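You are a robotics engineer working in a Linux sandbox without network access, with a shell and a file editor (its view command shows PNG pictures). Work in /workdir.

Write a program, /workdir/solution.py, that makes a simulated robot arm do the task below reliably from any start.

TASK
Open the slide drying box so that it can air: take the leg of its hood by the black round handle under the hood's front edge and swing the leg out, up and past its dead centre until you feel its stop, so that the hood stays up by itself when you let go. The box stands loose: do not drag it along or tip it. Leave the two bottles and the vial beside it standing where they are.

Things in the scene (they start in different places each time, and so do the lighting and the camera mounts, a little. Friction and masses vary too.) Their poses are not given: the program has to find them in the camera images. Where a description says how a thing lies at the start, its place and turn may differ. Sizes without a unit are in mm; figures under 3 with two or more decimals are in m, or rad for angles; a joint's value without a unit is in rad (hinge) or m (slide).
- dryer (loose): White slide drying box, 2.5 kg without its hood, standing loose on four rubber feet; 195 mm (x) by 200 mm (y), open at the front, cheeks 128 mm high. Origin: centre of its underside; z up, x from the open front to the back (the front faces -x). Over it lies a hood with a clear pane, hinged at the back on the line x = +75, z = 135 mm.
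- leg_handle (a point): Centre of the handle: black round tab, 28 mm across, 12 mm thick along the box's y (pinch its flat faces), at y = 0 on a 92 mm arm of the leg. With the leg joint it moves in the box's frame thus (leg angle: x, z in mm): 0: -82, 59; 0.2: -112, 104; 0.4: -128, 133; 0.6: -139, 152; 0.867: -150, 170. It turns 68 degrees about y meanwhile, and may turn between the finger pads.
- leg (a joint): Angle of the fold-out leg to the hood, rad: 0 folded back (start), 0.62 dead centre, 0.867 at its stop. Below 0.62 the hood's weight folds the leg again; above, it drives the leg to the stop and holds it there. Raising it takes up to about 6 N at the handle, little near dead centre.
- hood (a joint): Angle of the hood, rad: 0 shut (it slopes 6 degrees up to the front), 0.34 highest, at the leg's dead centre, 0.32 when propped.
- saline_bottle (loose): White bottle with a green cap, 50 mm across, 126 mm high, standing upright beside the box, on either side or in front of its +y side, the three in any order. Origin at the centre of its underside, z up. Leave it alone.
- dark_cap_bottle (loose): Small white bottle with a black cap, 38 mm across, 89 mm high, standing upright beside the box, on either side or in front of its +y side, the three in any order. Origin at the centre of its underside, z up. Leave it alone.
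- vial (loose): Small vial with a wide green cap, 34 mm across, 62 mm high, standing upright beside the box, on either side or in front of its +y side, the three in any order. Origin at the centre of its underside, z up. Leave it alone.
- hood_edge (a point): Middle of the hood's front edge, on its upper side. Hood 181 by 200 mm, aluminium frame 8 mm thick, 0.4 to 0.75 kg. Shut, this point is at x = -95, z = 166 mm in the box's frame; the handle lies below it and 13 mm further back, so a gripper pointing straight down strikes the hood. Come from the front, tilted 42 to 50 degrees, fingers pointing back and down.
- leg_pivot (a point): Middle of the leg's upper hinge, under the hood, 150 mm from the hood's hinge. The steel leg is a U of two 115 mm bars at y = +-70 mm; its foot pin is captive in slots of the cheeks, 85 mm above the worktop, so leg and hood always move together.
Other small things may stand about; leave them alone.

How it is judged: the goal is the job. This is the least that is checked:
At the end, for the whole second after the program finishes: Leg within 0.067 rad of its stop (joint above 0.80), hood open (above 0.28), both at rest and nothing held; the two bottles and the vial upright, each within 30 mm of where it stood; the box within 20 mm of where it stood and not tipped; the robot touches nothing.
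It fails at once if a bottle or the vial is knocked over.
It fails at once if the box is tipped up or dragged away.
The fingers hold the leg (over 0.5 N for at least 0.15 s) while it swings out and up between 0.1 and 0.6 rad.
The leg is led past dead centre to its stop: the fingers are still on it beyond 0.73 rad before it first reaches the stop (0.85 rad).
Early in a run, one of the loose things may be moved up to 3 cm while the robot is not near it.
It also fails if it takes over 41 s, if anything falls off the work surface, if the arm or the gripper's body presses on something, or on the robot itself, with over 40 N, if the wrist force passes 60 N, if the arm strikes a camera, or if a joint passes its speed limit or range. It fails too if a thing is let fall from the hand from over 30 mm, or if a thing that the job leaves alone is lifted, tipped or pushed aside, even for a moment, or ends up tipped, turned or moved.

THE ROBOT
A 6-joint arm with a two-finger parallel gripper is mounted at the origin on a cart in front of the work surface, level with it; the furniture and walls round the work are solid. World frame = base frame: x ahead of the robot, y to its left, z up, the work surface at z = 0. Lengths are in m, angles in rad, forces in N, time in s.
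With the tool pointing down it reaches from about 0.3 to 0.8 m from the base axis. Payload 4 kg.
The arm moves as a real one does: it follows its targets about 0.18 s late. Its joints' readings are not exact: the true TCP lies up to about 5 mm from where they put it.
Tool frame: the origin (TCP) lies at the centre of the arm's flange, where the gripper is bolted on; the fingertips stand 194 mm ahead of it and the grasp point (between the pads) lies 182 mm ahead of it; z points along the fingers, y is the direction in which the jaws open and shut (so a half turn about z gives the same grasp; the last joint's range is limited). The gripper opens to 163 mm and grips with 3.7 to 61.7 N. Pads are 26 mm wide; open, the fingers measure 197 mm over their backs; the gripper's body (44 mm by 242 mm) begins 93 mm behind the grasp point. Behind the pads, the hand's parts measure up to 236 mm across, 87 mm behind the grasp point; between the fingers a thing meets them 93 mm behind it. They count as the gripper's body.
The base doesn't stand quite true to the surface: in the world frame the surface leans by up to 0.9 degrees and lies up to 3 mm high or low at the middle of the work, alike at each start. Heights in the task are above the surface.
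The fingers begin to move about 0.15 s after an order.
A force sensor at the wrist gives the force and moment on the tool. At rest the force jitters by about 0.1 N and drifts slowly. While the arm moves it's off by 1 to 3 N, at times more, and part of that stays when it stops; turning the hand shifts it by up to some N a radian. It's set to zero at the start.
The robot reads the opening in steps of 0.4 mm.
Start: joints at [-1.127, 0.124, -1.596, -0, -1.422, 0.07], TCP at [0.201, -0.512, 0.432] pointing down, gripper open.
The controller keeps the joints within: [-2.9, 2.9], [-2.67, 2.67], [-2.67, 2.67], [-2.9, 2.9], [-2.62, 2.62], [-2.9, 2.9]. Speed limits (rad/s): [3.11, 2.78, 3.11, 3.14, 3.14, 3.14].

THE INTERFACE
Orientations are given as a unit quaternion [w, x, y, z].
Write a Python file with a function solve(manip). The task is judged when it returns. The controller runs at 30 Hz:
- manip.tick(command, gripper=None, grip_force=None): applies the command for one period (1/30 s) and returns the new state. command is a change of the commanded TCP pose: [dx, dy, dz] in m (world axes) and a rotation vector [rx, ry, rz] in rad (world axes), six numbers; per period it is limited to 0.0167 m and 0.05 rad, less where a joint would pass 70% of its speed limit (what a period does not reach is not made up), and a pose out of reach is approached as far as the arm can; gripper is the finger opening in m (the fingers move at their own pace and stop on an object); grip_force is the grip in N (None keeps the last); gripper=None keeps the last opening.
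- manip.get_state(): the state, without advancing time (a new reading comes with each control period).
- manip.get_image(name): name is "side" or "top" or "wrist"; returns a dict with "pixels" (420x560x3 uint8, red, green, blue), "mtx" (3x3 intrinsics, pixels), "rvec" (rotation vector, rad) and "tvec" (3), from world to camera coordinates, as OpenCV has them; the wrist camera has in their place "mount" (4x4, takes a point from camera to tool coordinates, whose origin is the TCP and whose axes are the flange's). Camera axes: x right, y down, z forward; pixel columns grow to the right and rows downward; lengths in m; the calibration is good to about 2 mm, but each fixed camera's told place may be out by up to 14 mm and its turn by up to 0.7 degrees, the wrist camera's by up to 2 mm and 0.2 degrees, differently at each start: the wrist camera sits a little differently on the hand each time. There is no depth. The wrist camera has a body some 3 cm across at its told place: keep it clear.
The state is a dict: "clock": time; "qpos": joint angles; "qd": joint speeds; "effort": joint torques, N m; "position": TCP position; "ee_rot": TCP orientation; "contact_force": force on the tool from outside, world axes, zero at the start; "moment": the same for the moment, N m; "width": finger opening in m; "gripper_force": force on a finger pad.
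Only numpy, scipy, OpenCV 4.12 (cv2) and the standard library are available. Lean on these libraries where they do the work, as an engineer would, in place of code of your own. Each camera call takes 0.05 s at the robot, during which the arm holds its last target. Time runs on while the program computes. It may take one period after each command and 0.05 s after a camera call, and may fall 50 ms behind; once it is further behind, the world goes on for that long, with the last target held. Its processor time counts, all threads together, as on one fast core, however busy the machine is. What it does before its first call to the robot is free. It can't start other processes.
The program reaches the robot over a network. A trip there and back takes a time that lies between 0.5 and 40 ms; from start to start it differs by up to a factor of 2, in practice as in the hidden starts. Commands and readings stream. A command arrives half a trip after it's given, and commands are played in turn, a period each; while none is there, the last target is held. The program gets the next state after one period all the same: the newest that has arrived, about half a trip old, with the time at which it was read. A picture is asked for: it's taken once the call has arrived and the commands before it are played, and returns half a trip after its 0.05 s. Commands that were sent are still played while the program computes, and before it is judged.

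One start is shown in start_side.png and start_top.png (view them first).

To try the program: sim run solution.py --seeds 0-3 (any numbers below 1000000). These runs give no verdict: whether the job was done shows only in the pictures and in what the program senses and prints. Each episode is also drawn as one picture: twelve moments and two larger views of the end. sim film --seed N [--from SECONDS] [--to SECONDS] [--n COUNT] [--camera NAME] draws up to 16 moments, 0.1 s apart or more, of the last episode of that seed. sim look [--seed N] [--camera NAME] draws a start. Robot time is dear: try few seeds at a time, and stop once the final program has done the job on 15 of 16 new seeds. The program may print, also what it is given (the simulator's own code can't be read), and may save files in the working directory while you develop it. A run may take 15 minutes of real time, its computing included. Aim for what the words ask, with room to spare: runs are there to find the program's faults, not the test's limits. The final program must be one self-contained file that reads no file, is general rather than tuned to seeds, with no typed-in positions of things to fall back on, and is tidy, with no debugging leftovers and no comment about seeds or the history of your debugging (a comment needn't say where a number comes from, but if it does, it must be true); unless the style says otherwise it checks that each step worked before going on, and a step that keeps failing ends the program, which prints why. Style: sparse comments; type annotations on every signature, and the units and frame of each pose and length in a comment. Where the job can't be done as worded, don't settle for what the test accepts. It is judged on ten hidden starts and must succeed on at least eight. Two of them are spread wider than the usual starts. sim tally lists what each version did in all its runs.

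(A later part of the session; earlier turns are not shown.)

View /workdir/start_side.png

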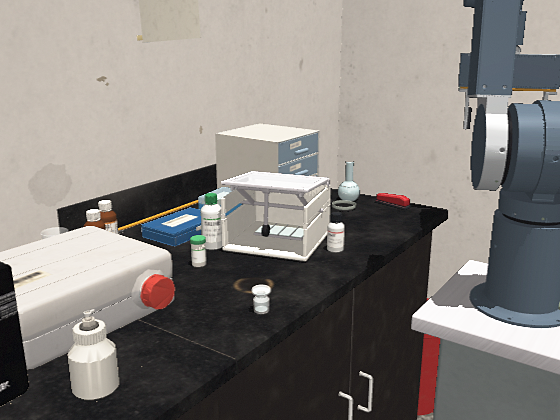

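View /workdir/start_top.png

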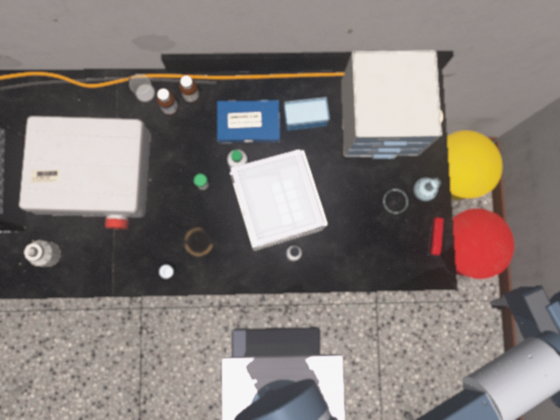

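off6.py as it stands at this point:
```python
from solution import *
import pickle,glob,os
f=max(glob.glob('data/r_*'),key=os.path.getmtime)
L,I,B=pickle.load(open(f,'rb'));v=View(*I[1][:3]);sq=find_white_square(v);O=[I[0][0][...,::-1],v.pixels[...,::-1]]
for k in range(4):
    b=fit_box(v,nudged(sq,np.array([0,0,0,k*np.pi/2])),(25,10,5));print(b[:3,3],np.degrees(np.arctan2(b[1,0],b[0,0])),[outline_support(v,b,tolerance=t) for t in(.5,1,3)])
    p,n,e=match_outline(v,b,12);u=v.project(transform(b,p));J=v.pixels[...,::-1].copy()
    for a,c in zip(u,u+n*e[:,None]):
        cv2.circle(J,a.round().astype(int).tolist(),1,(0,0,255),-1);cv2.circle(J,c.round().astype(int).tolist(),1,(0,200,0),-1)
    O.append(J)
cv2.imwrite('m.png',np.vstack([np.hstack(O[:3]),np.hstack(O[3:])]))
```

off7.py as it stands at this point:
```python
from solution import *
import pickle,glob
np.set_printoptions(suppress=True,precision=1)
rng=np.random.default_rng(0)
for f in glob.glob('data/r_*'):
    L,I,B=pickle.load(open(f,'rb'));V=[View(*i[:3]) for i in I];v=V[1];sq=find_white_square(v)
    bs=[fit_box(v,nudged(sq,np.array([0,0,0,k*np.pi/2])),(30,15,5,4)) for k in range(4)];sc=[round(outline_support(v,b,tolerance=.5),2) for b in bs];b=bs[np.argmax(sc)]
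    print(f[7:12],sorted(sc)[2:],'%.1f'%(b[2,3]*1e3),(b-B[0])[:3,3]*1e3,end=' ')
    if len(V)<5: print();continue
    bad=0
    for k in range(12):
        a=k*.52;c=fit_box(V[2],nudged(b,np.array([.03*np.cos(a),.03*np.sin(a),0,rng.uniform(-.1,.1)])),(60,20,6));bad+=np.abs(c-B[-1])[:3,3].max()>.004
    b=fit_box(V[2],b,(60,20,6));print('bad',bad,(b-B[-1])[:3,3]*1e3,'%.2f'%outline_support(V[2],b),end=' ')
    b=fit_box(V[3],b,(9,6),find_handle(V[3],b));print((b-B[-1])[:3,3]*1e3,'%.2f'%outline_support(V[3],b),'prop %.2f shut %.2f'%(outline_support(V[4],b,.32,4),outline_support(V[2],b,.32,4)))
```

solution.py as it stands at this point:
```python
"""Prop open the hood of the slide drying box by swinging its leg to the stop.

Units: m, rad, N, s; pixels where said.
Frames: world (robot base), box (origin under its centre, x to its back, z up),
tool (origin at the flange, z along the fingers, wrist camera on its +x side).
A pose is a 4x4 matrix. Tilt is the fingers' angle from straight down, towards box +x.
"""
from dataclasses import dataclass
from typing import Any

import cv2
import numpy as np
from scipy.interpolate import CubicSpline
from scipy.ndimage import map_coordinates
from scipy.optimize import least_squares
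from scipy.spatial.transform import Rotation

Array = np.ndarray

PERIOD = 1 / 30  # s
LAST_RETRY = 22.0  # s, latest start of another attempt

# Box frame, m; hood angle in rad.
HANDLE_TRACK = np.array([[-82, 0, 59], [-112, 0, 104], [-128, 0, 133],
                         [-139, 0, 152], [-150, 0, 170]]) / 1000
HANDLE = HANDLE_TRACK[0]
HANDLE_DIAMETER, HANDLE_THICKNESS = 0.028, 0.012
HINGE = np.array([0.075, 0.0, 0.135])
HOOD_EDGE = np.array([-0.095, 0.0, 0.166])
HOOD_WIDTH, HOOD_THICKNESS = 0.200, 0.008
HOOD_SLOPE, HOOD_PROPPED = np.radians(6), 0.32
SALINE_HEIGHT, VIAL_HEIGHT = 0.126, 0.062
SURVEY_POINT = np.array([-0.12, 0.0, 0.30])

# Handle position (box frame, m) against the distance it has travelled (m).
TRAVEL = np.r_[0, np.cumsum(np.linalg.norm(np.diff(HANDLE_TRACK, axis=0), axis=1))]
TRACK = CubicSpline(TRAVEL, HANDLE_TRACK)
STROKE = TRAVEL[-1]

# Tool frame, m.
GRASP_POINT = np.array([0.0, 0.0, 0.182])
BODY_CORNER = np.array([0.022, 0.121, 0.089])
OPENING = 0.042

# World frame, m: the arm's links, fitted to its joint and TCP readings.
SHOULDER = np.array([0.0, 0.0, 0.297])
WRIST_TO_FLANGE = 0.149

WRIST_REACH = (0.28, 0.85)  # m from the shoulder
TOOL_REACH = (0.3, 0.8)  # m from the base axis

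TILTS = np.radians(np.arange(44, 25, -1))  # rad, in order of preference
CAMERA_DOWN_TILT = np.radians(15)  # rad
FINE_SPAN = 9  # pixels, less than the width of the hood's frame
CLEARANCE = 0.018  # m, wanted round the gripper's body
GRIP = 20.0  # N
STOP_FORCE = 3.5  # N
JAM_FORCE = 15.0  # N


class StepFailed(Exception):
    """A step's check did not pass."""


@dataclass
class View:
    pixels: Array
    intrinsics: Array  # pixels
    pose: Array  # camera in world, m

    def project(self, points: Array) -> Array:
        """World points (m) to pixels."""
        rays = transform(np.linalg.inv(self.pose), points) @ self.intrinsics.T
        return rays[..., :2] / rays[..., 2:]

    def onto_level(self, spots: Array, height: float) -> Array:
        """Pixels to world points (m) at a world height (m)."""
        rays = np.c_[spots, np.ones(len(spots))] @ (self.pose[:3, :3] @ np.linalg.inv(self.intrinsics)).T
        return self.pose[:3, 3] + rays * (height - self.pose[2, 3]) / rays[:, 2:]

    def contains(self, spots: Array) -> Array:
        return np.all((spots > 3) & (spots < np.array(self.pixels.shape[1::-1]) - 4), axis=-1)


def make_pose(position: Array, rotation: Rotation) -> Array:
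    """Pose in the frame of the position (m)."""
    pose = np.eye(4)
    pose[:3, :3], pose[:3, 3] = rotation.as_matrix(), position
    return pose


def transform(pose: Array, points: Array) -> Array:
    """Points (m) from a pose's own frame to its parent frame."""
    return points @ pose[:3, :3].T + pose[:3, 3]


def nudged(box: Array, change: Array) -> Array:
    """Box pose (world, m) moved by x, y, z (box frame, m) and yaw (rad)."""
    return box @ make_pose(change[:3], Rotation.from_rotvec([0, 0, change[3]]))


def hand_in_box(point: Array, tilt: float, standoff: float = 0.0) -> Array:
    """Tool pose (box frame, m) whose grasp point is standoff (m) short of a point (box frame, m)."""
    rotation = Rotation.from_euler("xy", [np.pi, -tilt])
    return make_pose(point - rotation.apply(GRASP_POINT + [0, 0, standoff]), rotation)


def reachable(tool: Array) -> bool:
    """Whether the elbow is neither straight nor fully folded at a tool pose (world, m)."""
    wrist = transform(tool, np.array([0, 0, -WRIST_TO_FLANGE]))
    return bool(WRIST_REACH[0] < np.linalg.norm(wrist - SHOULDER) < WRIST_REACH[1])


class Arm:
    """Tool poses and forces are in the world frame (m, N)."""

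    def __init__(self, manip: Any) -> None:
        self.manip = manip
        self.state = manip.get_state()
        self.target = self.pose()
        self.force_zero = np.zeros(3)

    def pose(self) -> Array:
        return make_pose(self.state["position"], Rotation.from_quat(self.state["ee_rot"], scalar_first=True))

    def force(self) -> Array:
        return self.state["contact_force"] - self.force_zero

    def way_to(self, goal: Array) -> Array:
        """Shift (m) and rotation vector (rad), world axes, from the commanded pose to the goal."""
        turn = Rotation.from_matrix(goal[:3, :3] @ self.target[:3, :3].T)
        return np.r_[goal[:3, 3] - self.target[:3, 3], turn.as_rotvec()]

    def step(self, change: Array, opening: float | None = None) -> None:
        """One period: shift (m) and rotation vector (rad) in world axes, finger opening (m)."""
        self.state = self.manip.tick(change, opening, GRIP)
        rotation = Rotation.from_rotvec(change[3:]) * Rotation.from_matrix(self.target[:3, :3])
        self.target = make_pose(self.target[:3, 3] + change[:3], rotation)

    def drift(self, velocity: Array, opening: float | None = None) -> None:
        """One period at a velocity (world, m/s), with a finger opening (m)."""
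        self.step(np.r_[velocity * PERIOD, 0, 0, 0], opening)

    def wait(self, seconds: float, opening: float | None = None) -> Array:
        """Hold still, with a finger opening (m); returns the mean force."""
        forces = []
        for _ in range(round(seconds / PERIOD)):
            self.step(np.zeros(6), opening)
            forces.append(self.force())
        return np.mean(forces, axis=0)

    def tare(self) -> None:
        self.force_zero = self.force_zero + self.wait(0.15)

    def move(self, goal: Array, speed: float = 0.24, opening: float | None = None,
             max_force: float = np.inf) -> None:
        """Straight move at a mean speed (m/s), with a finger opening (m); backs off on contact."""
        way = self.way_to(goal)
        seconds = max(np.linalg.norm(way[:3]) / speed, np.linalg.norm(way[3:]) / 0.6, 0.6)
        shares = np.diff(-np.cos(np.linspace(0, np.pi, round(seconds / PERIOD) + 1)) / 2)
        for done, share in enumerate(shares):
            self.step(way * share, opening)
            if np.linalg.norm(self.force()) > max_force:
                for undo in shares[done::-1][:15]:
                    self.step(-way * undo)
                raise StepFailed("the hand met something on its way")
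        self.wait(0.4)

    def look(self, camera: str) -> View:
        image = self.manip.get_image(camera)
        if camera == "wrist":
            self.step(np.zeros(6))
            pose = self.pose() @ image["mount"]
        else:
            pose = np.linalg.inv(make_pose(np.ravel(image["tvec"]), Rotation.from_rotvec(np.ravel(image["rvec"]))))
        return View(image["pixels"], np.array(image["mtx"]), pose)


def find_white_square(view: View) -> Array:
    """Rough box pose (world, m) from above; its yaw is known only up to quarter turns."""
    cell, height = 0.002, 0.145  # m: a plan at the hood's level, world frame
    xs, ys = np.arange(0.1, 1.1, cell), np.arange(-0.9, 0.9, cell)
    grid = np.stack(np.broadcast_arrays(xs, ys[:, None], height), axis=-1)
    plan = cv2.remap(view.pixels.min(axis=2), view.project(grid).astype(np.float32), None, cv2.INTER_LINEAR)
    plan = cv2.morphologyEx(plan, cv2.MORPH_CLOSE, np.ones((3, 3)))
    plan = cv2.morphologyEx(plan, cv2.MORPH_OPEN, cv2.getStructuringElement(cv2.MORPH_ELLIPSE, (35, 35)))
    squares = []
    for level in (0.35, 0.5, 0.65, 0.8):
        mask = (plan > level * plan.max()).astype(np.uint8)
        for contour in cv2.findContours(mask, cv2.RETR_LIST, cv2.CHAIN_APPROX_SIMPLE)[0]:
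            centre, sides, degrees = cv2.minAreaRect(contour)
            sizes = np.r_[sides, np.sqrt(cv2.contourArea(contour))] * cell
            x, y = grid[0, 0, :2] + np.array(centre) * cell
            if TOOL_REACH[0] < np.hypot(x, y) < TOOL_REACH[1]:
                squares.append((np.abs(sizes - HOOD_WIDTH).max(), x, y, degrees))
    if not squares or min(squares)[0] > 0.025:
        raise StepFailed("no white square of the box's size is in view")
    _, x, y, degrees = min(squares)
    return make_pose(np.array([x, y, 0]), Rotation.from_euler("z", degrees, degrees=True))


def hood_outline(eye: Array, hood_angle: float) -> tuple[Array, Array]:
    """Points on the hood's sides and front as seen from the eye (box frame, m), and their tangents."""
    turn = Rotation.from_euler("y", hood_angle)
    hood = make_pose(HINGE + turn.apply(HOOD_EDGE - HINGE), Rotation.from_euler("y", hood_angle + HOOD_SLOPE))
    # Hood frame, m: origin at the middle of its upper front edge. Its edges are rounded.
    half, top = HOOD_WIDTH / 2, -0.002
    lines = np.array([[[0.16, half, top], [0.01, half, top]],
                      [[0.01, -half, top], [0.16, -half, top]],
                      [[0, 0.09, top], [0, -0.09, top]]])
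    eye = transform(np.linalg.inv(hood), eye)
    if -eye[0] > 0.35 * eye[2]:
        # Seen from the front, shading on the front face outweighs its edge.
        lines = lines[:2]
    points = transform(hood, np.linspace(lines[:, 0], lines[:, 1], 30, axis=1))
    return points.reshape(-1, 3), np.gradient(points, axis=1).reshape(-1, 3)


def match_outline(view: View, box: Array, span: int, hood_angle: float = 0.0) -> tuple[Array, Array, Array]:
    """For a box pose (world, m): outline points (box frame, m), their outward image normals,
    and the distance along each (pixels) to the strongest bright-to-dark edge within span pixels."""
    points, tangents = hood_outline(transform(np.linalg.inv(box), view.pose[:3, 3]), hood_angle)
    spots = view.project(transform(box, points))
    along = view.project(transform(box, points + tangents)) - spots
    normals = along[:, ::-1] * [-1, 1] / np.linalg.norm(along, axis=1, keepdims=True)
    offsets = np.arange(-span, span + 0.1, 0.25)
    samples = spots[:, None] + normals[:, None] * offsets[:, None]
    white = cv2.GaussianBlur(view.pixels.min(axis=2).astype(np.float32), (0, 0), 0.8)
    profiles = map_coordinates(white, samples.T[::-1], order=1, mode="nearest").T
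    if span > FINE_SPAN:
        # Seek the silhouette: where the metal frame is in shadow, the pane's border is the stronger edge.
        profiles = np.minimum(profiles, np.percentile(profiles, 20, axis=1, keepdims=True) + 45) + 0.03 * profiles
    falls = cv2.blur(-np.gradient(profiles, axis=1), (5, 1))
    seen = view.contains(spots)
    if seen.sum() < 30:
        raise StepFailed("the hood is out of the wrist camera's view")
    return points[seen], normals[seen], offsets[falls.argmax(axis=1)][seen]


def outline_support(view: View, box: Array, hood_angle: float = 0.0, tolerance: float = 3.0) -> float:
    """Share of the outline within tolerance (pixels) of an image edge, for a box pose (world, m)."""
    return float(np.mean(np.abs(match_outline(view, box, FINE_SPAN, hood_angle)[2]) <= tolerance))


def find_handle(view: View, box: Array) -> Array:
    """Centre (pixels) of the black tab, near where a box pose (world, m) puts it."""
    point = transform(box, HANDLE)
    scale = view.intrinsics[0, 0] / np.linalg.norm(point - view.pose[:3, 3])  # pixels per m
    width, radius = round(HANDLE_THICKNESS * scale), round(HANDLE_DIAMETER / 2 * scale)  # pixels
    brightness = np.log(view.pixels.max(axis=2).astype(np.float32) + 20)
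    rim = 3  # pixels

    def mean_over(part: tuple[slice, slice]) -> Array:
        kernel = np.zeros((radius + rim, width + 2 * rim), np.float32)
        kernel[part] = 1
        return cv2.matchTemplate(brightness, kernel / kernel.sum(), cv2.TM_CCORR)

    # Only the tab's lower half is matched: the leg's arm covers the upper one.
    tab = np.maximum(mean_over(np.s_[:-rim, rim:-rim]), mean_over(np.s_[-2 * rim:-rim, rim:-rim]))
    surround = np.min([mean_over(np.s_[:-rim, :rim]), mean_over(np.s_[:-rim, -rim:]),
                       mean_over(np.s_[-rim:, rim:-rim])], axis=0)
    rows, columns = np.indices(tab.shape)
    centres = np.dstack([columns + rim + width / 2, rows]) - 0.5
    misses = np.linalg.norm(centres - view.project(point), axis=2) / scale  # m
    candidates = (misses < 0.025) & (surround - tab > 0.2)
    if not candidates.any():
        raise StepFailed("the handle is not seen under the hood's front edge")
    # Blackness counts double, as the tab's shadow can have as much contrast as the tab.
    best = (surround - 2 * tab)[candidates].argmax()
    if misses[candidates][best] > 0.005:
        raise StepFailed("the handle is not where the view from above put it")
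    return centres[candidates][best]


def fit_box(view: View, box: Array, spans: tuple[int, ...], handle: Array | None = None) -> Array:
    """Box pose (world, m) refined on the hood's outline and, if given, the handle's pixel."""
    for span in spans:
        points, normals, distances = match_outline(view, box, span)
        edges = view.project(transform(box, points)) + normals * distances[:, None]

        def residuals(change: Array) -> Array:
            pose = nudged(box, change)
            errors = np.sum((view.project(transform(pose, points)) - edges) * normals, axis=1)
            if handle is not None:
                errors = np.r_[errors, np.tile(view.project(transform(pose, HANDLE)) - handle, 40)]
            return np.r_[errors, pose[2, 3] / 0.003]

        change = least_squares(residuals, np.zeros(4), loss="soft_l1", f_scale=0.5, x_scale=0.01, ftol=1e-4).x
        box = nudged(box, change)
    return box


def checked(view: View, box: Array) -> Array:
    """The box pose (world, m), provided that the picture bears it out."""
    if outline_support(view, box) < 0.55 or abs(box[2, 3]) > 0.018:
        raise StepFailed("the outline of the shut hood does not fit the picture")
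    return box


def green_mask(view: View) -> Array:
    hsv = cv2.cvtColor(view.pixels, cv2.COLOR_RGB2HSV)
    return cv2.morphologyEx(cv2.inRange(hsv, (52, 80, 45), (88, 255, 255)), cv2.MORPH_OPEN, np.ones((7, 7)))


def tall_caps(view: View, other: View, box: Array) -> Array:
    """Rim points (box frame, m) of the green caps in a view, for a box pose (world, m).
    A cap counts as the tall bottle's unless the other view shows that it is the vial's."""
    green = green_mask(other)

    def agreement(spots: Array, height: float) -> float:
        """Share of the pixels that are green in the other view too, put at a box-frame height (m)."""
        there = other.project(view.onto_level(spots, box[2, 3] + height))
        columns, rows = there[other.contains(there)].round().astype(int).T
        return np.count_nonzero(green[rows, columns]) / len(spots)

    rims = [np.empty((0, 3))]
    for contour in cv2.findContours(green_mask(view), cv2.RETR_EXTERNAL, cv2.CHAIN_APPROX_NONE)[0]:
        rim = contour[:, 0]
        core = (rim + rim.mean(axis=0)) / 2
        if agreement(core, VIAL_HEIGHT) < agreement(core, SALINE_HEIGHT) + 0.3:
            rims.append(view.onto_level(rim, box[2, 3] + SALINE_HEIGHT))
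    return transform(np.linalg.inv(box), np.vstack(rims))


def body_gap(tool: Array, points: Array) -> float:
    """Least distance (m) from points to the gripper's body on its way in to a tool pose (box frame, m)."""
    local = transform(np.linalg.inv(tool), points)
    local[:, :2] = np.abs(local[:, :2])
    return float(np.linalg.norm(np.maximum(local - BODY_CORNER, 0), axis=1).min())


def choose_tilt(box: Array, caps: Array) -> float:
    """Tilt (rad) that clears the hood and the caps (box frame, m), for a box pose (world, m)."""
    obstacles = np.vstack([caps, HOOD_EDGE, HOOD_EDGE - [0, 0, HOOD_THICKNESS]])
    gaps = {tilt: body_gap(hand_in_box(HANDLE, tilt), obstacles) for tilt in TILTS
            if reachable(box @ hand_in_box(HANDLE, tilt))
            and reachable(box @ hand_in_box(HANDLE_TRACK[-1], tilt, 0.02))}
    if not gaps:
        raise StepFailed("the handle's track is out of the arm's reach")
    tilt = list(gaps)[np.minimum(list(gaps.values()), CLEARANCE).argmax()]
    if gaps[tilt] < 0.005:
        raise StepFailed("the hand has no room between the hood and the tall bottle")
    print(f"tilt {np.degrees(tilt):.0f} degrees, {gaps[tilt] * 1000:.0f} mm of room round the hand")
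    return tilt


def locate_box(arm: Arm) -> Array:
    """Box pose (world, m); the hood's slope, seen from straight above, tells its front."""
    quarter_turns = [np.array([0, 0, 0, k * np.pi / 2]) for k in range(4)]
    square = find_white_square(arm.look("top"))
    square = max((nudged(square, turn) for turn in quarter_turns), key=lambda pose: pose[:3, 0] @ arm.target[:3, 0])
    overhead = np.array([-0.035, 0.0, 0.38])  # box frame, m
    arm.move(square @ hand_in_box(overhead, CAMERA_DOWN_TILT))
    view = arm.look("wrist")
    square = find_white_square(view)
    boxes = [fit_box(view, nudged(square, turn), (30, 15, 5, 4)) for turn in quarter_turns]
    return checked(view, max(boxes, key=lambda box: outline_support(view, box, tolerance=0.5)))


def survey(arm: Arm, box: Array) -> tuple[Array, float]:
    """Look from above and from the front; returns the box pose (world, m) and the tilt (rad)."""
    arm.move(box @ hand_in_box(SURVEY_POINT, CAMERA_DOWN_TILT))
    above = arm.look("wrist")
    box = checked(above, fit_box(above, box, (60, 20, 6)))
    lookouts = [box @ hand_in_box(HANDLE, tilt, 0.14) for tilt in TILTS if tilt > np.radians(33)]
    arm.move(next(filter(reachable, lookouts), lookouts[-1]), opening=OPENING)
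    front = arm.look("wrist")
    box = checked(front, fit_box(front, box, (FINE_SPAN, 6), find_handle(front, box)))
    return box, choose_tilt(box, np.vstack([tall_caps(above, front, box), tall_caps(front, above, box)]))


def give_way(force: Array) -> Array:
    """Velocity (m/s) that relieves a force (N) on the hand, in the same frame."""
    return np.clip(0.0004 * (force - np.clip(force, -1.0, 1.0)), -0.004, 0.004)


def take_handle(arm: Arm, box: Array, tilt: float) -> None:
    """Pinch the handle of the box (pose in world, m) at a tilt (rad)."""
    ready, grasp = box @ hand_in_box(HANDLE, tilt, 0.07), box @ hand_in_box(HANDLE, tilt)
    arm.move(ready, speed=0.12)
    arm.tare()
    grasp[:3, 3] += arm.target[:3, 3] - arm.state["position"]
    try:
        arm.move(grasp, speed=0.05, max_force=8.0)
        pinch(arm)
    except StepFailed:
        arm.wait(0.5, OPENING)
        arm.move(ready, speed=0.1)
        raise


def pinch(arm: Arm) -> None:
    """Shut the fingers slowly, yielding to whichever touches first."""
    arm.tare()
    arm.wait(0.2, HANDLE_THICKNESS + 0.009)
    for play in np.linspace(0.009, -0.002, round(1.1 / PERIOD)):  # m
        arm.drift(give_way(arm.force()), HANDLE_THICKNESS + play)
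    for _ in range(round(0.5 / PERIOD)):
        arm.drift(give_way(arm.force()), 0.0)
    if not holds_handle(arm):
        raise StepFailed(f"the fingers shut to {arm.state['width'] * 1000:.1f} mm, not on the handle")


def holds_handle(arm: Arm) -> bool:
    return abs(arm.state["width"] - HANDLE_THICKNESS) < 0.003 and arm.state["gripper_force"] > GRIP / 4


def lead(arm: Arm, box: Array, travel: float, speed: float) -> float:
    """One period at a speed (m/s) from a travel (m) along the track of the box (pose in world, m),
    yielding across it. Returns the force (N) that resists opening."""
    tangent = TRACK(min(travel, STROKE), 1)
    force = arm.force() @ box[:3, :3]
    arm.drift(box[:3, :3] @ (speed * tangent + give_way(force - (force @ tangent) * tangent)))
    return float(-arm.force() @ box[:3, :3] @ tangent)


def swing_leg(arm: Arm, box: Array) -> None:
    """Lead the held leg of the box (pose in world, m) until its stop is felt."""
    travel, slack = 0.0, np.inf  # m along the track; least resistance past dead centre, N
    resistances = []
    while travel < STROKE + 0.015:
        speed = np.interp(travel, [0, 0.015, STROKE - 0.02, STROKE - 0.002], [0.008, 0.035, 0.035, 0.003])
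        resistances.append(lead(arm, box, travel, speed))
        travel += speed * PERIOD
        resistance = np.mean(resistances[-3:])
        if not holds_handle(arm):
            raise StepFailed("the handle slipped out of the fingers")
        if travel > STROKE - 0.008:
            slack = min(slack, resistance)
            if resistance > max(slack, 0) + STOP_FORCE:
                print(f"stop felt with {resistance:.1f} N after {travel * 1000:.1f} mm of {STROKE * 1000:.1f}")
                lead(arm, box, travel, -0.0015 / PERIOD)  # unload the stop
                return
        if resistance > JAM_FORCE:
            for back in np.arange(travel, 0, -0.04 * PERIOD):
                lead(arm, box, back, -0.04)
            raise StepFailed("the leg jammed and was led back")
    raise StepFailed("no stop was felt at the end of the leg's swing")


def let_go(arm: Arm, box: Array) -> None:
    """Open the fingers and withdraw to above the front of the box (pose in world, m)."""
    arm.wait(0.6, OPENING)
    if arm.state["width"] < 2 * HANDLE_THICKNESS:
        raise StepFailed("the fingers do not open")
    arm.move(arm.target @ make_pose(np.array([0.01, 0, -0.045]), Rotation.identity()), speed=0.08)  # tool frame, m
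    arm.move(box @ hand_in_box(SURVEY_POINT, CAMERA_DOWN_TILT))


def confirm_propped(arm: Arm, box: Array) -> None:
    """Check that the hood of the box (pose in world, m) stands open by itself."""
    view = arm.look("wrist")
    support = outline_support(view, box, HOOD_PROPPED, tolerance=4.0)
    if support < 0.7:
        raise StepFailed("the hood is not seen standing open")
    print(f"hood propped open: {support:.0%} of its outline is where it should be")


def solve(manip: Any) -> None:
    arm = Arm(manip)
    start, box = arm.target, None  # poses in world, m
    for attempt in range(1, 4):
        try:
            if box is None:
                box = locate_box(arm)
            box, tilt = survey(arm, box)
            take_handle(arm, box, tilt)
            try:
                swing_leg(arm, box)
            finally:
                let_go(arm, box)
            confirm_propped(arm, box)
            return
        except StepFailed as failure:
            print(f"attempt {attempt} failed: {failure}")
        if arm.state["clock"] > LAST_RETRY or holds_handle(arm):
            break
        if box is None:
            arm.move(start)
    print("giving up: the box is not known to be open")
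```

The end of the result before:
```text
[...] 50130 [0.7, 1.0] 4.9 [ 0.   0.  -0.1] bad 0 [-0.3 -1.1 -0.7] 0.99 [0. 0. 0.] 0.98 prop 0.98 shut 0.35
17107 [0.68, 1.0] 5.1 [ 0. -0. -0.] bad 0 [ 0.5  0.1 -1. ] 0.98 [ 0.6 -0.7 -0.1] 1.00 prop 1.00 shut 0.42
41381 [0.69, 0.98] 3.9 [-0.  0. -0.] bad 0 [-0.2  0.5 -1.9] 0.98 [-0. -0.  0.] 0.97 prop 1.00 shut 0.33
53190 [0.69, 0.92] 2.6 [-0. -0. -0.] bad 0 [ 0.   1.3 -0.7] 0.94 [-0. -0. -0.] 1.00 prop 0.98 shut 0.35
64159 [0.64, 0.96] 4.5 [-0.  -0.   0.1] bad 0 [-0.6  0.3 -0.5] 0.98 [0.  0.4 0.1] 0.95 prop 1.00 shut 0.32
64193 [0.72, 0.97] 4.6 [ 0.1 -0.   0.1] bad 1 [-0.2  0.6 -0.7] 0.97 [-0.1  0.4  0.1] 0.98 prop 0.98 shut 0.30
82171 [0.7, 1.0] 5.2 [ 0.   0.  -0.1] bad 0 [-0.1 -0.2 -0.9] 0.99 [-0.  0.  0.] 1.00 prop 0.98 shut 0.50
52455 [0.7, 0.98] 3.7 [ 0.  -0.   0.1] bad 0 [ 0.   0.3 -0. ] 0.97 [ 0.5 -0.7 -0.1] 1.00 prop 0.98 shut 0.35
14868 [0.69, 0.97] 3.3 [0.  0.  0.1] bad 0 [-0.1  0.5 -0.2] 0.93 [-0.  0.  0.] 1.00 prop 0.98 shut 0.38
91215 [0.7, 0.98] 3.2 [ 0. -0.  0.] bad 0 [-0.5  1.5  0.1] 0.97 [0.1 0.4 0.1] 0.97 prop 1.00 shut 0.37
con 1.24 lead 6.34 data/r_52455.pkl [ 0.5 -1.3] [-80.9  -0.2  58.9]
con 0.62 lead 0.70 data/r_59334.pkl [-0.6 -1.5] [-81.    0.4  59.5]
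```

```bash
cd /workdir; sim run solution.py --seeds 2000-2007 | grep -v -e drawn -e printed | sed 's/peaks (.*limit)//'
```

```text
seed 2000: ran (8.07 s, 0.15 s of it while the program computed)
  : {'wrist_N': 1.26, 'joint_speed': 0.32}
    attempt 1 failed: the outline of the shut hood does not fit the picture
    attempt 2 failed: the outline of the shut hood does not fit the picture
    attempt 3 failed: the outline of the shut hood does not fit the picture
    giving up: the box is not known to be open
seed 2001: ran (21.99 s, 0.19 s of it while the program computed)
  : {'wrist_N': 13.01, 'joint_speed': 0.41}
    tilt 32 degrees, 20 mm of room round the hand
    stop felt with 8.6 N after 133.6 mm of 130.3
    hood propped open: 100% of its outline is where it should be
seed 2002: ran (22.17 s, 0.18 s of it while the program computed)
  : {'wrist_N': 10.2, 'joint_speed': 0.36}
    tilt 44 degrees, 40 mm of room round the hand
    stop felt with 7.0 N after 132.3 mm of 130.3
    hood propped open: 98% of its outline is where it should be
seed 2003: ran (21.56 s, 0.12 s of it while the program computed)
  : {'wrist_N': 12.76, 'joint_speed': 0.36}
    tilt 31 degrees, 18 mm of room round the hand
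    stop felt with 7.5 N after 132.9 mm of 130.3
    hood propped open: 98% of its outline is where it should be
seed 2004: ran (21.43 s, 0.18 s of it while the program computed)
  : {'wrist_N': 12.07, 'joint_speed': 0.33}
    tilt 30 degrees, 16 mm of room round the hand
    stop felt with 7.8 N after 131.7 mm of 130.3
    hood propped open: 100% of its outline is where it should be
seed 2005: ran (20.9 s, 0.13 s of it while the program computed)
  : {'wrist_N': 14.53, 'joint_speed': 0.32}
    tilt 30 degrees, 16 mm of room round the hand
    stop felt with 6.3 N after 130.6 mm of 130.3
    hood propped open: 100% of its outline is where it should be
seed 2006: ran (22.18 s, 0.2 s of it while the program computed)
  : {'wrist_N': 11.04, 'joint_speed': 0.33}
    tilt 44 degrees, 40 mm of room round the hand
    stop felt with 6.7 N after 133.5 mm of 130.3
    hood propped open: 100% of its outline is where it should be
seed 2007: ran (21.62 s, 0.11 s of it while the program computed)
  : {'wrist_N': 14.77, 'joint_speed': 0.32}
    tilt 44 degrees, 40 mm of room round the hand
    stop felt with 7.2 N after 132.1 mm of 130.3
    hood propped open: 100% of its outline is where it should be
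8 run
```

```bash
cd /workdir; cat solution.py wrap.txt | sed 's/range(1, 4)/range(1, 2)/' > dev.py; sim run dev.py --seeds 2000; cat > off6.py <<'E'
from solution import *
import pickle,glob,os
f=max(glob.glob('data/r_*'),key=os.path.getmtime)
L,I,B=pickle.load(open(f,'rb'));O=[]
for i,b,sp in ((1,B[0],9),(2,B[0],60),(2,B[0],9),(2,B[1],9)):
    v=View(*I[i][:3])
    p,n,e=match_outline(v,b,sp);u=v.project(transform(b,p));J=v.pixels[...,::-1].copy()
    for a,c in zip(u,u+n*e[:,None]):
        cv2.circle(J,a.round().astype(int).tolist(),1,(0,0,255),-1);cv2.circle(J,c.round().astype(int).tolist(),1,(0,200,0),-1)
    O.append(J)
cv2.imwrite('m.png',cv2.resize(np.vstack([np.hstack(O[:2]),np.hstack(O[2:])]),None,fx=1.5,fy=1.5))
E
python3 off6.py
```

View /workdir/m.png

```text
seed 2000: ran (5.82 s, 0.15 s of it while the program computed)
  peaks (forces smoothed over 0.04 s; joint_speed as a share of its limit): {'wrist_N': 1.26, 'joint_speed': 0.32}
  printed:
    box 3.2 [526.7 -70.9   4.5] -76.58 0.93 0.93
    box 4.5 [534.3 -70.1  27.5] -76.59 0.72 0.72
    attempt 1 failed: the outline of the shut hood does not fit the picture
    giving up: the box is not known to be open
    /workdir/data/r_99729.pkl
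seed 2000 drawn, picture: /workdir/pics/film_37_2000.png
1 run
```

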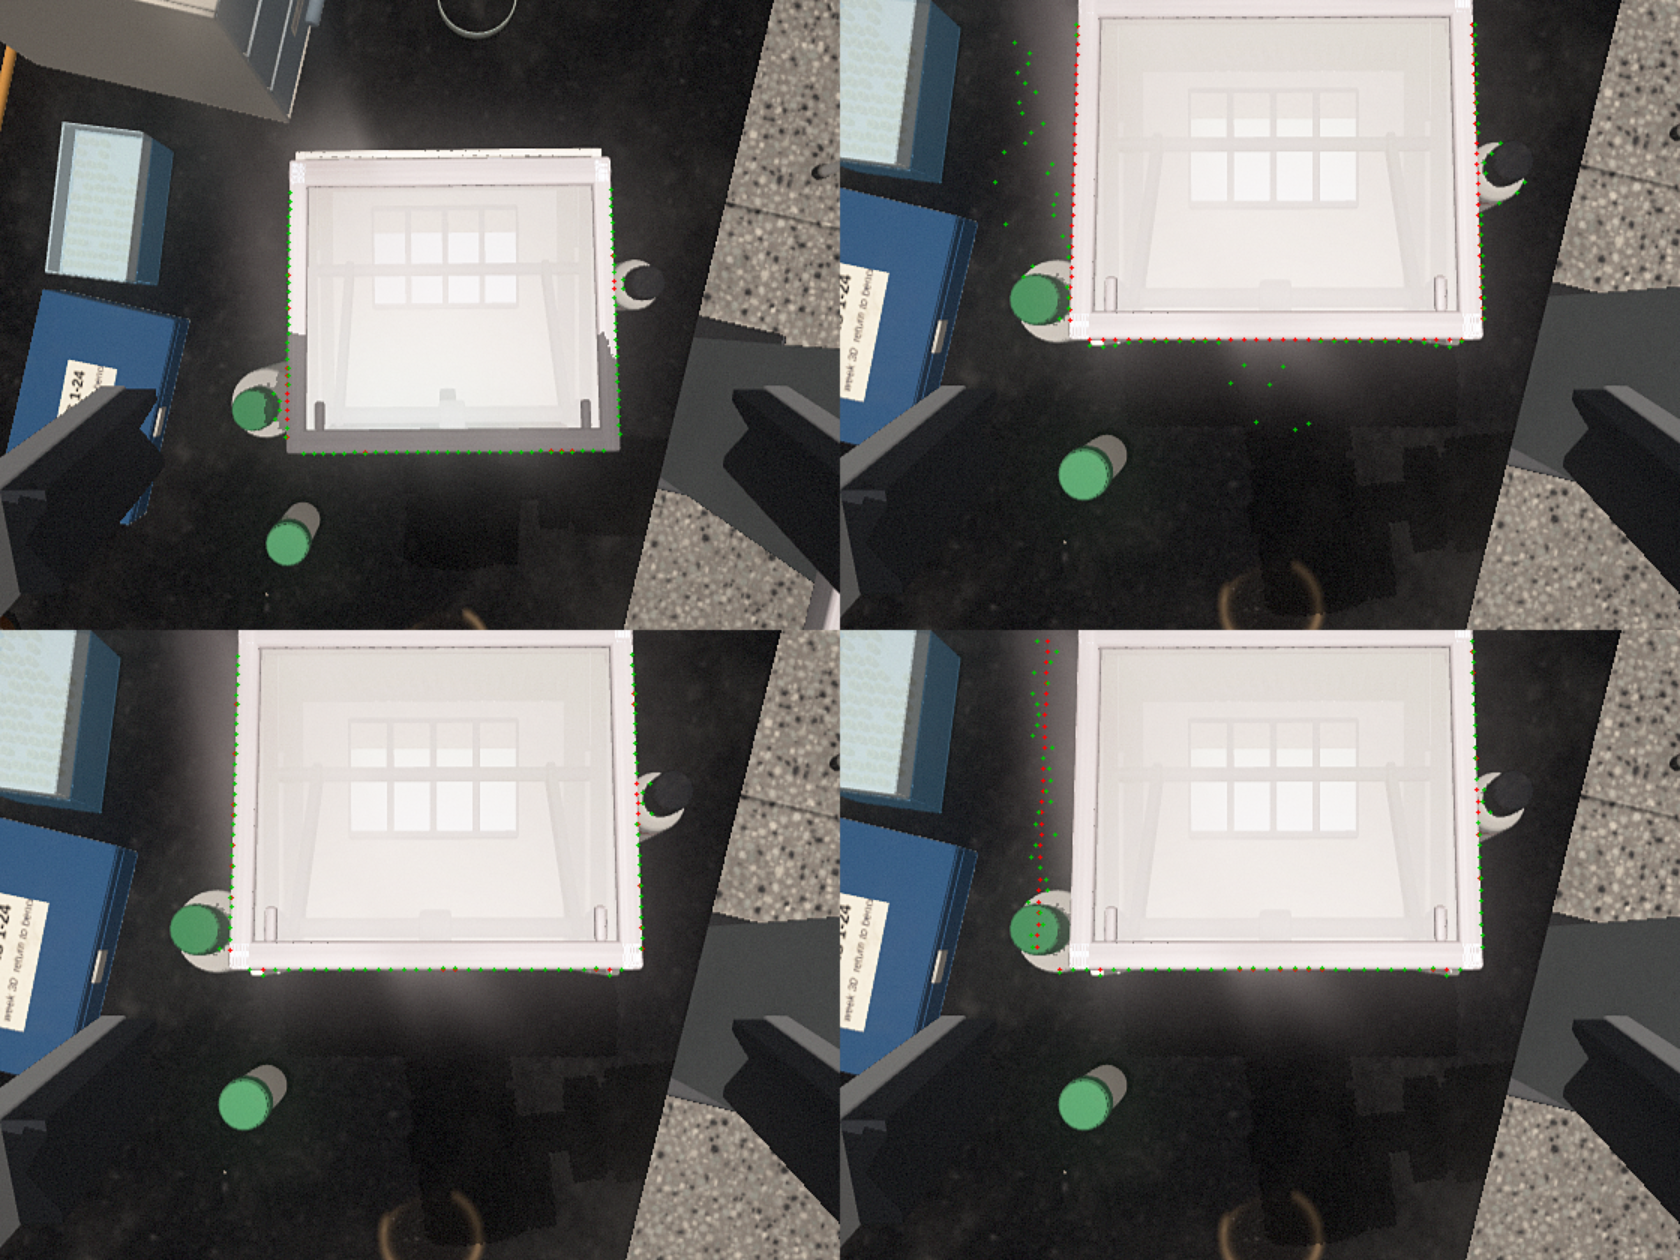

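```bash
cd /workdir; python3 - <<'E'
s=open('solution.py').read()
a=s.index("    if span > FINE_SPAN:");b=s.index("    seen = view.contains(spots)")
s=s[:a]+'''    falls = cv2.blur(-np.gradient(profiles, offsets, axis=1), (5, 1))
    distances = offsets[falls.argmax(axis=1)]
    # Where the metal frame lies in shadow, the strongest edge is the pane's: look a frame's width further out.
    scale = view.intrinsics[0, 0] / transform(np.linalg.inv(view.pose) @ box, points)[:, 2:]  # pixels per m
    outer = falls * (np.abs((offsets - distances[:, None]) / scale - FRAME_WIDTH) < 0.0025)
    distances = np.where(outer.max(axis=1) > SHARP_EDGE, offsets[outer.argmax(axis=1)], distances)
'''+s[b:]
s=s.replace("offsets[falls.argmax(axis=1)][seen]","distances[seen]")
s=s.replace("to the strongest bright-to-dark edge within span pixels","to the hood's edge, sought within span pixels")
s=s.replace("HOOD_WIDTH, HOOD_THICKNESS = 0.200, 0.008","HOOD_WIDTH, HOOD_THICKNESS, FRAME_WIDTH = 0.200, 0.008, 0.012")
s=s.replace("CLEARANCE = 0.018","SHARP_EDGE = 5.0  # grey levels per pixel\nCLEARANCE = 0.018")
s=s.replace("(30, 15, 5, 4)) for","(30, 20, 20, 5)) for")
s=s.replace('''    box = checked(above, fit_box(above, box, (60, 20, 6)))
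''','''    moved = outline_support(above, box) < 0.75
    box = checked(above, fit_box(above, box, (60, 25, 25, 6) if moved else (6,)))
''')
open('solution.py','w').write(s)
s=open('off7.py').read()
s=s.replace("(30,15,5,4)","(30,20,20,5)").replace("if len(V)<5: print();continue","pass").replace("(60,20,6));bad+=np.abs(c-B[-1])","(60,25,25,6));bad+=np.abs(c-b)")
s=s.replace("    b=fit_box(V[2],b,(60,20,6));","    print('prior %.2f wide %.2f %.2f'%(outline_support(V[2],b),*[np.mean(abs(match_outline(w,b,30)[2])<3) for w in V[1:3]]),end=' ');b=fit_box(V[2],b,(6,));").replace("    b=fit_box(V[3]","    if len(V)<5: print();continue\n    b=fit_box(V[3]")
open('off7.py','w').write(s)
E
python3 off7.py
```

```text
59334 [0.61, 0.97] 3.5 [-0.  0. -0.] prior 0.92 wide 0.93 0.90 bad 0 [ -0.2 -11.1  -1.7] 0.93 [ -0.  -12.1  -1.3] 1.00 prop 0.98 shut 0.35
50130 [0.7, 1.0] 5.0 [ 0. -0.  0.] prior 0.99 wide 0.90 0.89 bad 0 [-0.3 -1.1 -0.7] 0.99 [-0.  0.  0.] 0.98 prop 0.98 shut 0.35
17107 [0.69, 1.0] 5.1 [ 0. -0. -0.] prior 0.98 wide 0.93 0.87 bad 0 [ 0.5  0.  -1.1] 0.97 [ 0.6 -0.7 -0.1] 1.00 prop 1.00 shut 0.42
41381 [0.69, 0.98] 3.9 [-0.  0. -0.] prior 0.97 wide 0.96 0.87 bad 0 [-0.1  0.4 -1.8] 0.98 [-0.  0.  0.] 0.97 prop 1.00 shut 0.37
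53190 [0.68, 0.92] 2.6 [-0. -0.  0.] prior 0.94 wide 0.92 0.87 bad 0 [ 0.   1.3 -0.7] 0.94 [ 0. -0. -0.] 1.00 prop 0.98 shut 0.35
64159 [0.66, 0.96] 4.5 [ 0.  -0.   0.1] prior 0.98 wide 0.89 0.94 bad 0 [-0.6  0.3 -0.4] 0.98 [0.1 0.4 0.1] 0.95 prop 1.00 shut 0.32
64193 [0.72, 0.97] 4.5 [-0.  0.  0.] prior 0.97 wide 0.90 0.89 bad 0 [-0.2  0.5 -0.7] 0.97 [-0.1  0.4  0.1] 0.98 prop 0.98 shut 0.32
99729 [0.62, 0.91] 4.5 [-0. -0.  0.] prior 0.92 wide 0.87 0.88 bad 0 [ -7.6  -1.2 -22.9] 0.92 
82171 [0.7, 1.0] 5.3 [ 0. -0.  0.] prior 0.99 wide 0.96 0.96 bad 0 [-0.1 -0.3 -0.9] 0.99 [ 0. -0. -0.] 1.00 prop 0.98 shut 0.52
52455 [0.7, 0.98] 3.7 [ 0. -0.  0.] prior 0.97 wide 0.93 0.83 bad 0 [0.  0.3 0. ] 0.97 [ 0.5 -0.7 -0.1] 1.00 prop 0.98 shut 0.35
14868 [0.69, 0.97] 3.4 [ 0.  -0.   0.1] prior 0.93 wide 0.97 0.91 bad 0 [-0.1  0.5 -0.3] 0.93 [-0.  0.  0.] 1.00 prop 0.98 shut 0.38
91215 [0.7, 0.98] 3.1 [ 0.  0. -0.] prior 0.97 wide 0.93 0.89 bad 0 [-0.5  1.5  0.1] 0.97 [0.1 0.4 0.1] 1.00 prop 1.00 shut 0.37
```

```bash
cd /workdir; sed -i 's/outline_support(above, box) < 0.75/outline_support(above, box) < 0.85/' solution.py; sim run solution.py --seeds 3000-3007 | grep -v -e printed | sed 's/peaks (.*limit)//'
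```

```text
seed 3000: ran (21.27 s, 0.19 s of it while the program computed)
  : {'wrist_N': 13.16, 'joint_speed': 0.39}
    tilt 44 degrees, 40 mm of room round the hand
    stop felt with 7.3 N after 131.6 mm of 130.3
    hood propped open: 100% of its outline is where it should be
seed 3001: ran (21.64 s, 0.18 s of it while the program computed)
  : {'wrist_N': 14.66, 'joint_speed': 0.35}
    tilt 44 degrees, 40 mm of room round the hand
    stop felt with 6.9 N after 132.2 mm of 130.3
    hood propped open: 100% of its outline is where it should be
seed 3002: ran (21.65 s, 0.18 s of it while the program computed)
  : {'wrist_N': 12.33, 'joint_speed': 0.36}
    tilt 30 degrees, 16 mm of room round the hand
    stop felt with 6.9 N after 131.5 mm of 130.3
    hood propped open: 100% of its outline is where it should be
seed 3003: ran (22.49 s, 0.19 s of it while the program computed)
  : {'wrist_N': 10.39, 'joint_speed': 0.31}
    tilt 44 degrees, 31 mm of room round the hand
    stop felt with 6.7 N after 133.7 mm of 130.3
    hood propped open: 98% of its outline is where it should be
seed 3004: ran (21.92 s, 0.19 s of it while the program computed)
  : {'wrist_N': 12.76, 'joint_speed': 0.37}
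    tilt 44 degrees, 29 mm of room round the hand
    stop felt with 6.9 N after 131.9 mm of 130.3
    hood propped open: 97% of its outline is where it should be
seed 3005: ran (21.78 s, 0.18 s of it while the program computed)
  : {'wrist_N': 13.03, 'joint_speed': 0.34}
    tilt 44 degrees, 40 mm of room round the hand
    stop felt with 6.3 N after 131.8 mm of 130.3
    hood propped open: 98% of its outline is where it should be
seed 3006: ran (21.49 s, 0.19 s of it while the program computed)
  : {'wrist_N': 10.99, 'joint_speed': 0.33}
    tilt 44 degrees, 25 mm of room round the hand
    stop felt with 7.0 N after 132.6 mm of 130.3
    hood propped open: 97% of its outline is where it should be
seed 3007: ran (21.28 s, 0.18 s of it while the program computed)
  : {'wrist_N': 12.52, 'joint_speed': 0.33}
    tilt 33 degrees, 19 mm of room round the hand
    stop felt with 6.5 N after 131.0 mm of 130.3
    hood propped open: 100% of its outline is where it should be
seed 3000 drawn, picture: /workdir/pics/film_45_3000.png
seed 3001 drawn, picture: /workdir/pics/film_45_3001.png
seed 3002 drawn, picture: /workdir/pics/film_45_3002.png
seed 3003 drawn, picture: /workdir/pics/film_45_3003.png
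seed 3004 drawn, picture: /workdir/pics/film_45_3004.png
seed 3005 drawn, picture: /workdir/pics/film_45_3005.png
seed 3006 drawn, picture: /workdir/pics/film_45_3006.png
seed 3007 drawn, picture: /workdir/pics/film_45_3007.png
8 run
```

```bash
cd /workdir; sim run solution.py --seeds 3008-3015 | grep -v -e printed -e drawn | sed 's/peaks (.*limit)//'; sim tally; python3 -c "
import cv2,glob,numpy as np
O=[]
for s in range(3000,3016):
    I=cv2.imread(glob.glob(f'pics/film_*_{s}.png')[0]);c=lambda y,x:cv2.resize(I[y+75:y+175,x+80:x+220],(210,150))
    O.append(np.hstack([np.vstack([c(225,0),c(450,900)]),cv2.resize(I[675:,:600],(400,300))[:,50:350]]))
cv2.imwrite('m.png',np.vstack([np.hstack(O[i*4:i*4+4]) for i in range(4)]))"
```

View /workdir/m.png

```text
seed 3008: ran (21.15 s, 0.18 s of it while the program computed)
  : {'wrist_N': 15.09, 'joint_speed': 0.34}
    tilt 30 degrees, 15 mm of room round the hand
    stop felt with 6.4 N after 131.7 mm of 130.3
    hood propped open: 100% of its outline is where it should be
seed 3009: ran (22.46 s, 0.26 s of it while the program computed)
  : {'wrist_N': 9.83, 'joint_speed': 0.33}
    tilt 44 degrees, 27 mm of room round the hand
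    stop felt with 6.6 N after 134.1 mm of 130.3
    hood propped open: 98% of its outline is where it should be
seed 3010: ran (21.99 s, 0.18 s of it while the program computed)
  : {'wrist_N': 9.98, 'joint_speed': 0.38}
    tilt 44 degrees, 40 mm of room round the hand
    stop felt with 6.8 N after 132.8 mm of 130.3
    hood propped open: 98% of its outline is where it should be
seed 3011: ran (21.09 s, 0.23 s of it while the program computed)
  : {'wrist_N': 10.31, 'joint_speed': 0.33}
    tilt 44 degrees, 40 mm of room round the hand
    stop felt with 6.8 N after 131.4 mm of 130.3
    hood propped open: 98% of its outline is where it should be
seed 3012: ran (21.0 s, 0.2 s of it while the program computed)
  : {'wrist_N': 11.87, 'joint_speed': 0.37}
    tilt 28 degrees, 12 mm of room round the hand
    stop felt with 6.9 N after 132.0 mm of 130.3
    hood propped open: 100% of its outline is where it should be
seed 3013: ran (21.57 s, 0.19 s of it while the program computed)
  : {'wrist_N': 10.52, 'joint_speed': 0.38}
    tilt 31 degrees, 18 mm of room round the hand
    stop felt with 7.2 N after 133.1 mm of 130.3
    hood propped open: 100% of its outline is where it should be
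seed 3014: ran (22.23 s, 0.19 s of it while the program computed)
  : {'wrist_N': 13.07, 'joint_speed': 0.43}
    tilt 44 degrees, 39 mm of room round the hand
    stop felt with 7.2 N after 133.8 mm of 130.3
    hood propped open: 98% of its outline is where it should be
seed 3015: ran (21.62 s, 0.18 s of it while the program computed)
  : {'wrist_N': 12.44, 'joint_speed': 0.39}
    tilt 44 degrees, 26 mm of room round the hand
    stop felt with 7.4 N after 132.1 mm of 130.3
    hood propped open: 100% of its outline is where it should be
8 run
versions 1-1: 1 runs
version 2, probe1.py: 3 runs, on seeds 3,7,11; peak wrist force 1 N, highest fall 0 mm, largest shift of a thing to be left alone 0 mm
version 3, dev.py: 1 runs, on seeds 0; peak wrist force 12 N, highest fall 0 mm, largest shift of a thing to be left alone 1 mm
version 4, dev.py: 4 runs, on seeds 7,9,11,14; peak wrist force 14 N, highest fall 0 mm, largest shift of a thing to be left alone 1 mm
version 5, dev.py: 6 runs, on seeds 12,14,20,40,60,73; peak wrist force 15 N, highest fall 0 mm, largest shift of a thing to be left alone 1 mm
version 6, dev.py: 2 runs, on seeds 20,26; peak wrist force 11 N, highest fall 0 mm, largest shift of a thing to be left alone 0 mm
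version 7, solution.py: 8 runs, on seeds 1000-1007; peak wrist force 14 N, highest fall 0 mm, largest shift of a thing to be left alone 0 mm
version 8, dev.py: 1 runs, on seeds 1003; peak wrist force 0 N, highest fall 0 mm, largest shift of a thing to be left alone 0 mm
version 9, solution.py: 1 runs, on seeds 1003; peak wrist force 10 N, highest fall 0 mm, largest shift of a thing to be left alone 0 mm
version 10, dev.py: 1 runs, on seeds 1003; peak wrist force 10 N, highest fall 0 mm, largest shift of a thing to be left alone 0 mm
version 11, solution.py: 8 runs, on seeds 2000-2007; peak wrist force 15 N, highest fall 0 mm, largest shift of a thing to be left alone 0 mm
version 12, dev.py: 1 runs, on seeds 2000; peak wrist force 1 N, highest fall 0 mm, largest shift of a thing to be left alone 0 mm
version 13, solution.py as it stands: 16 runs, on seeds 3000-3015; peak wrist force 15 N, highest fall 0 mm, largest shift of a thing to be left alone 0 mm
```

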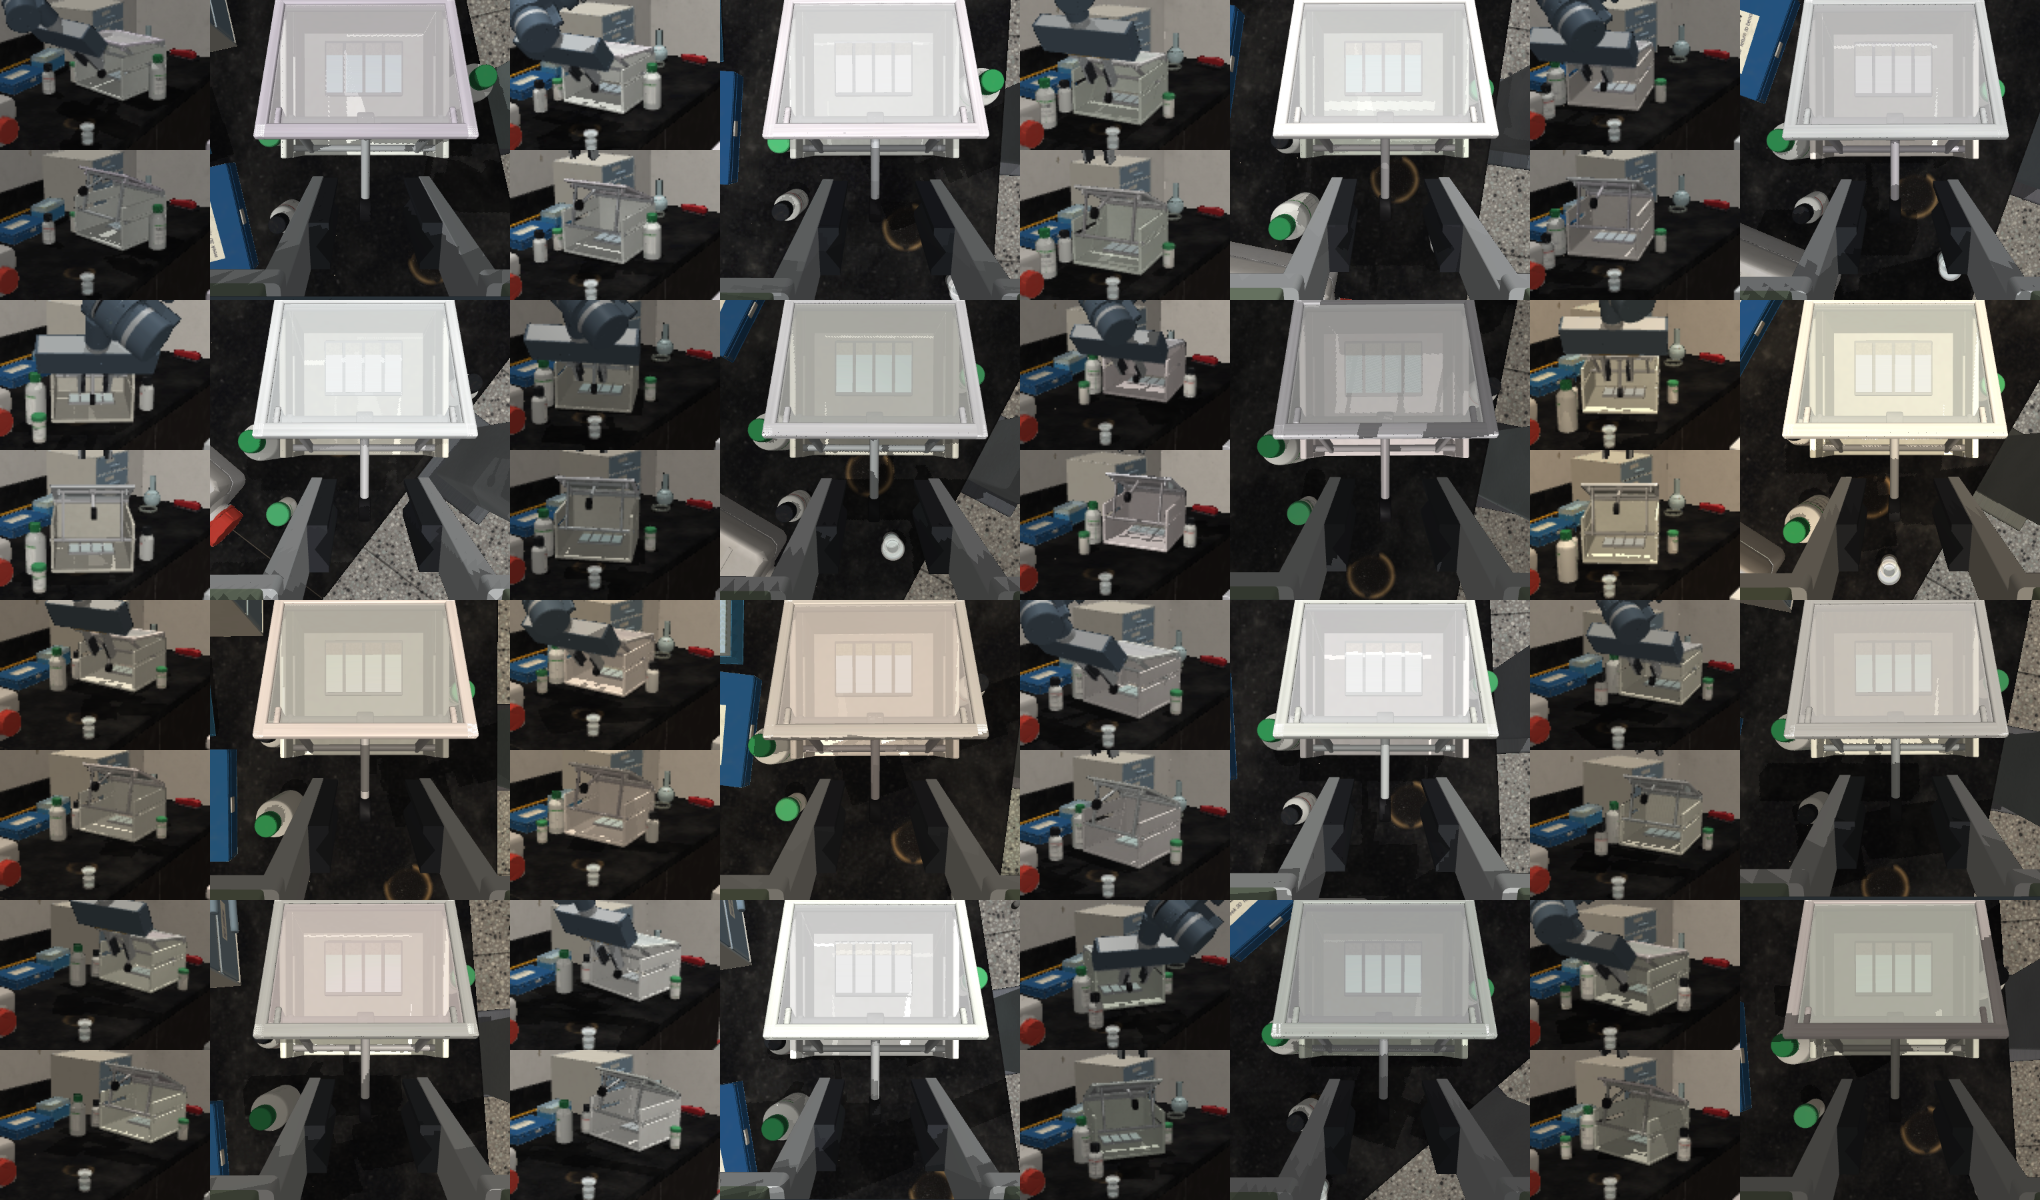

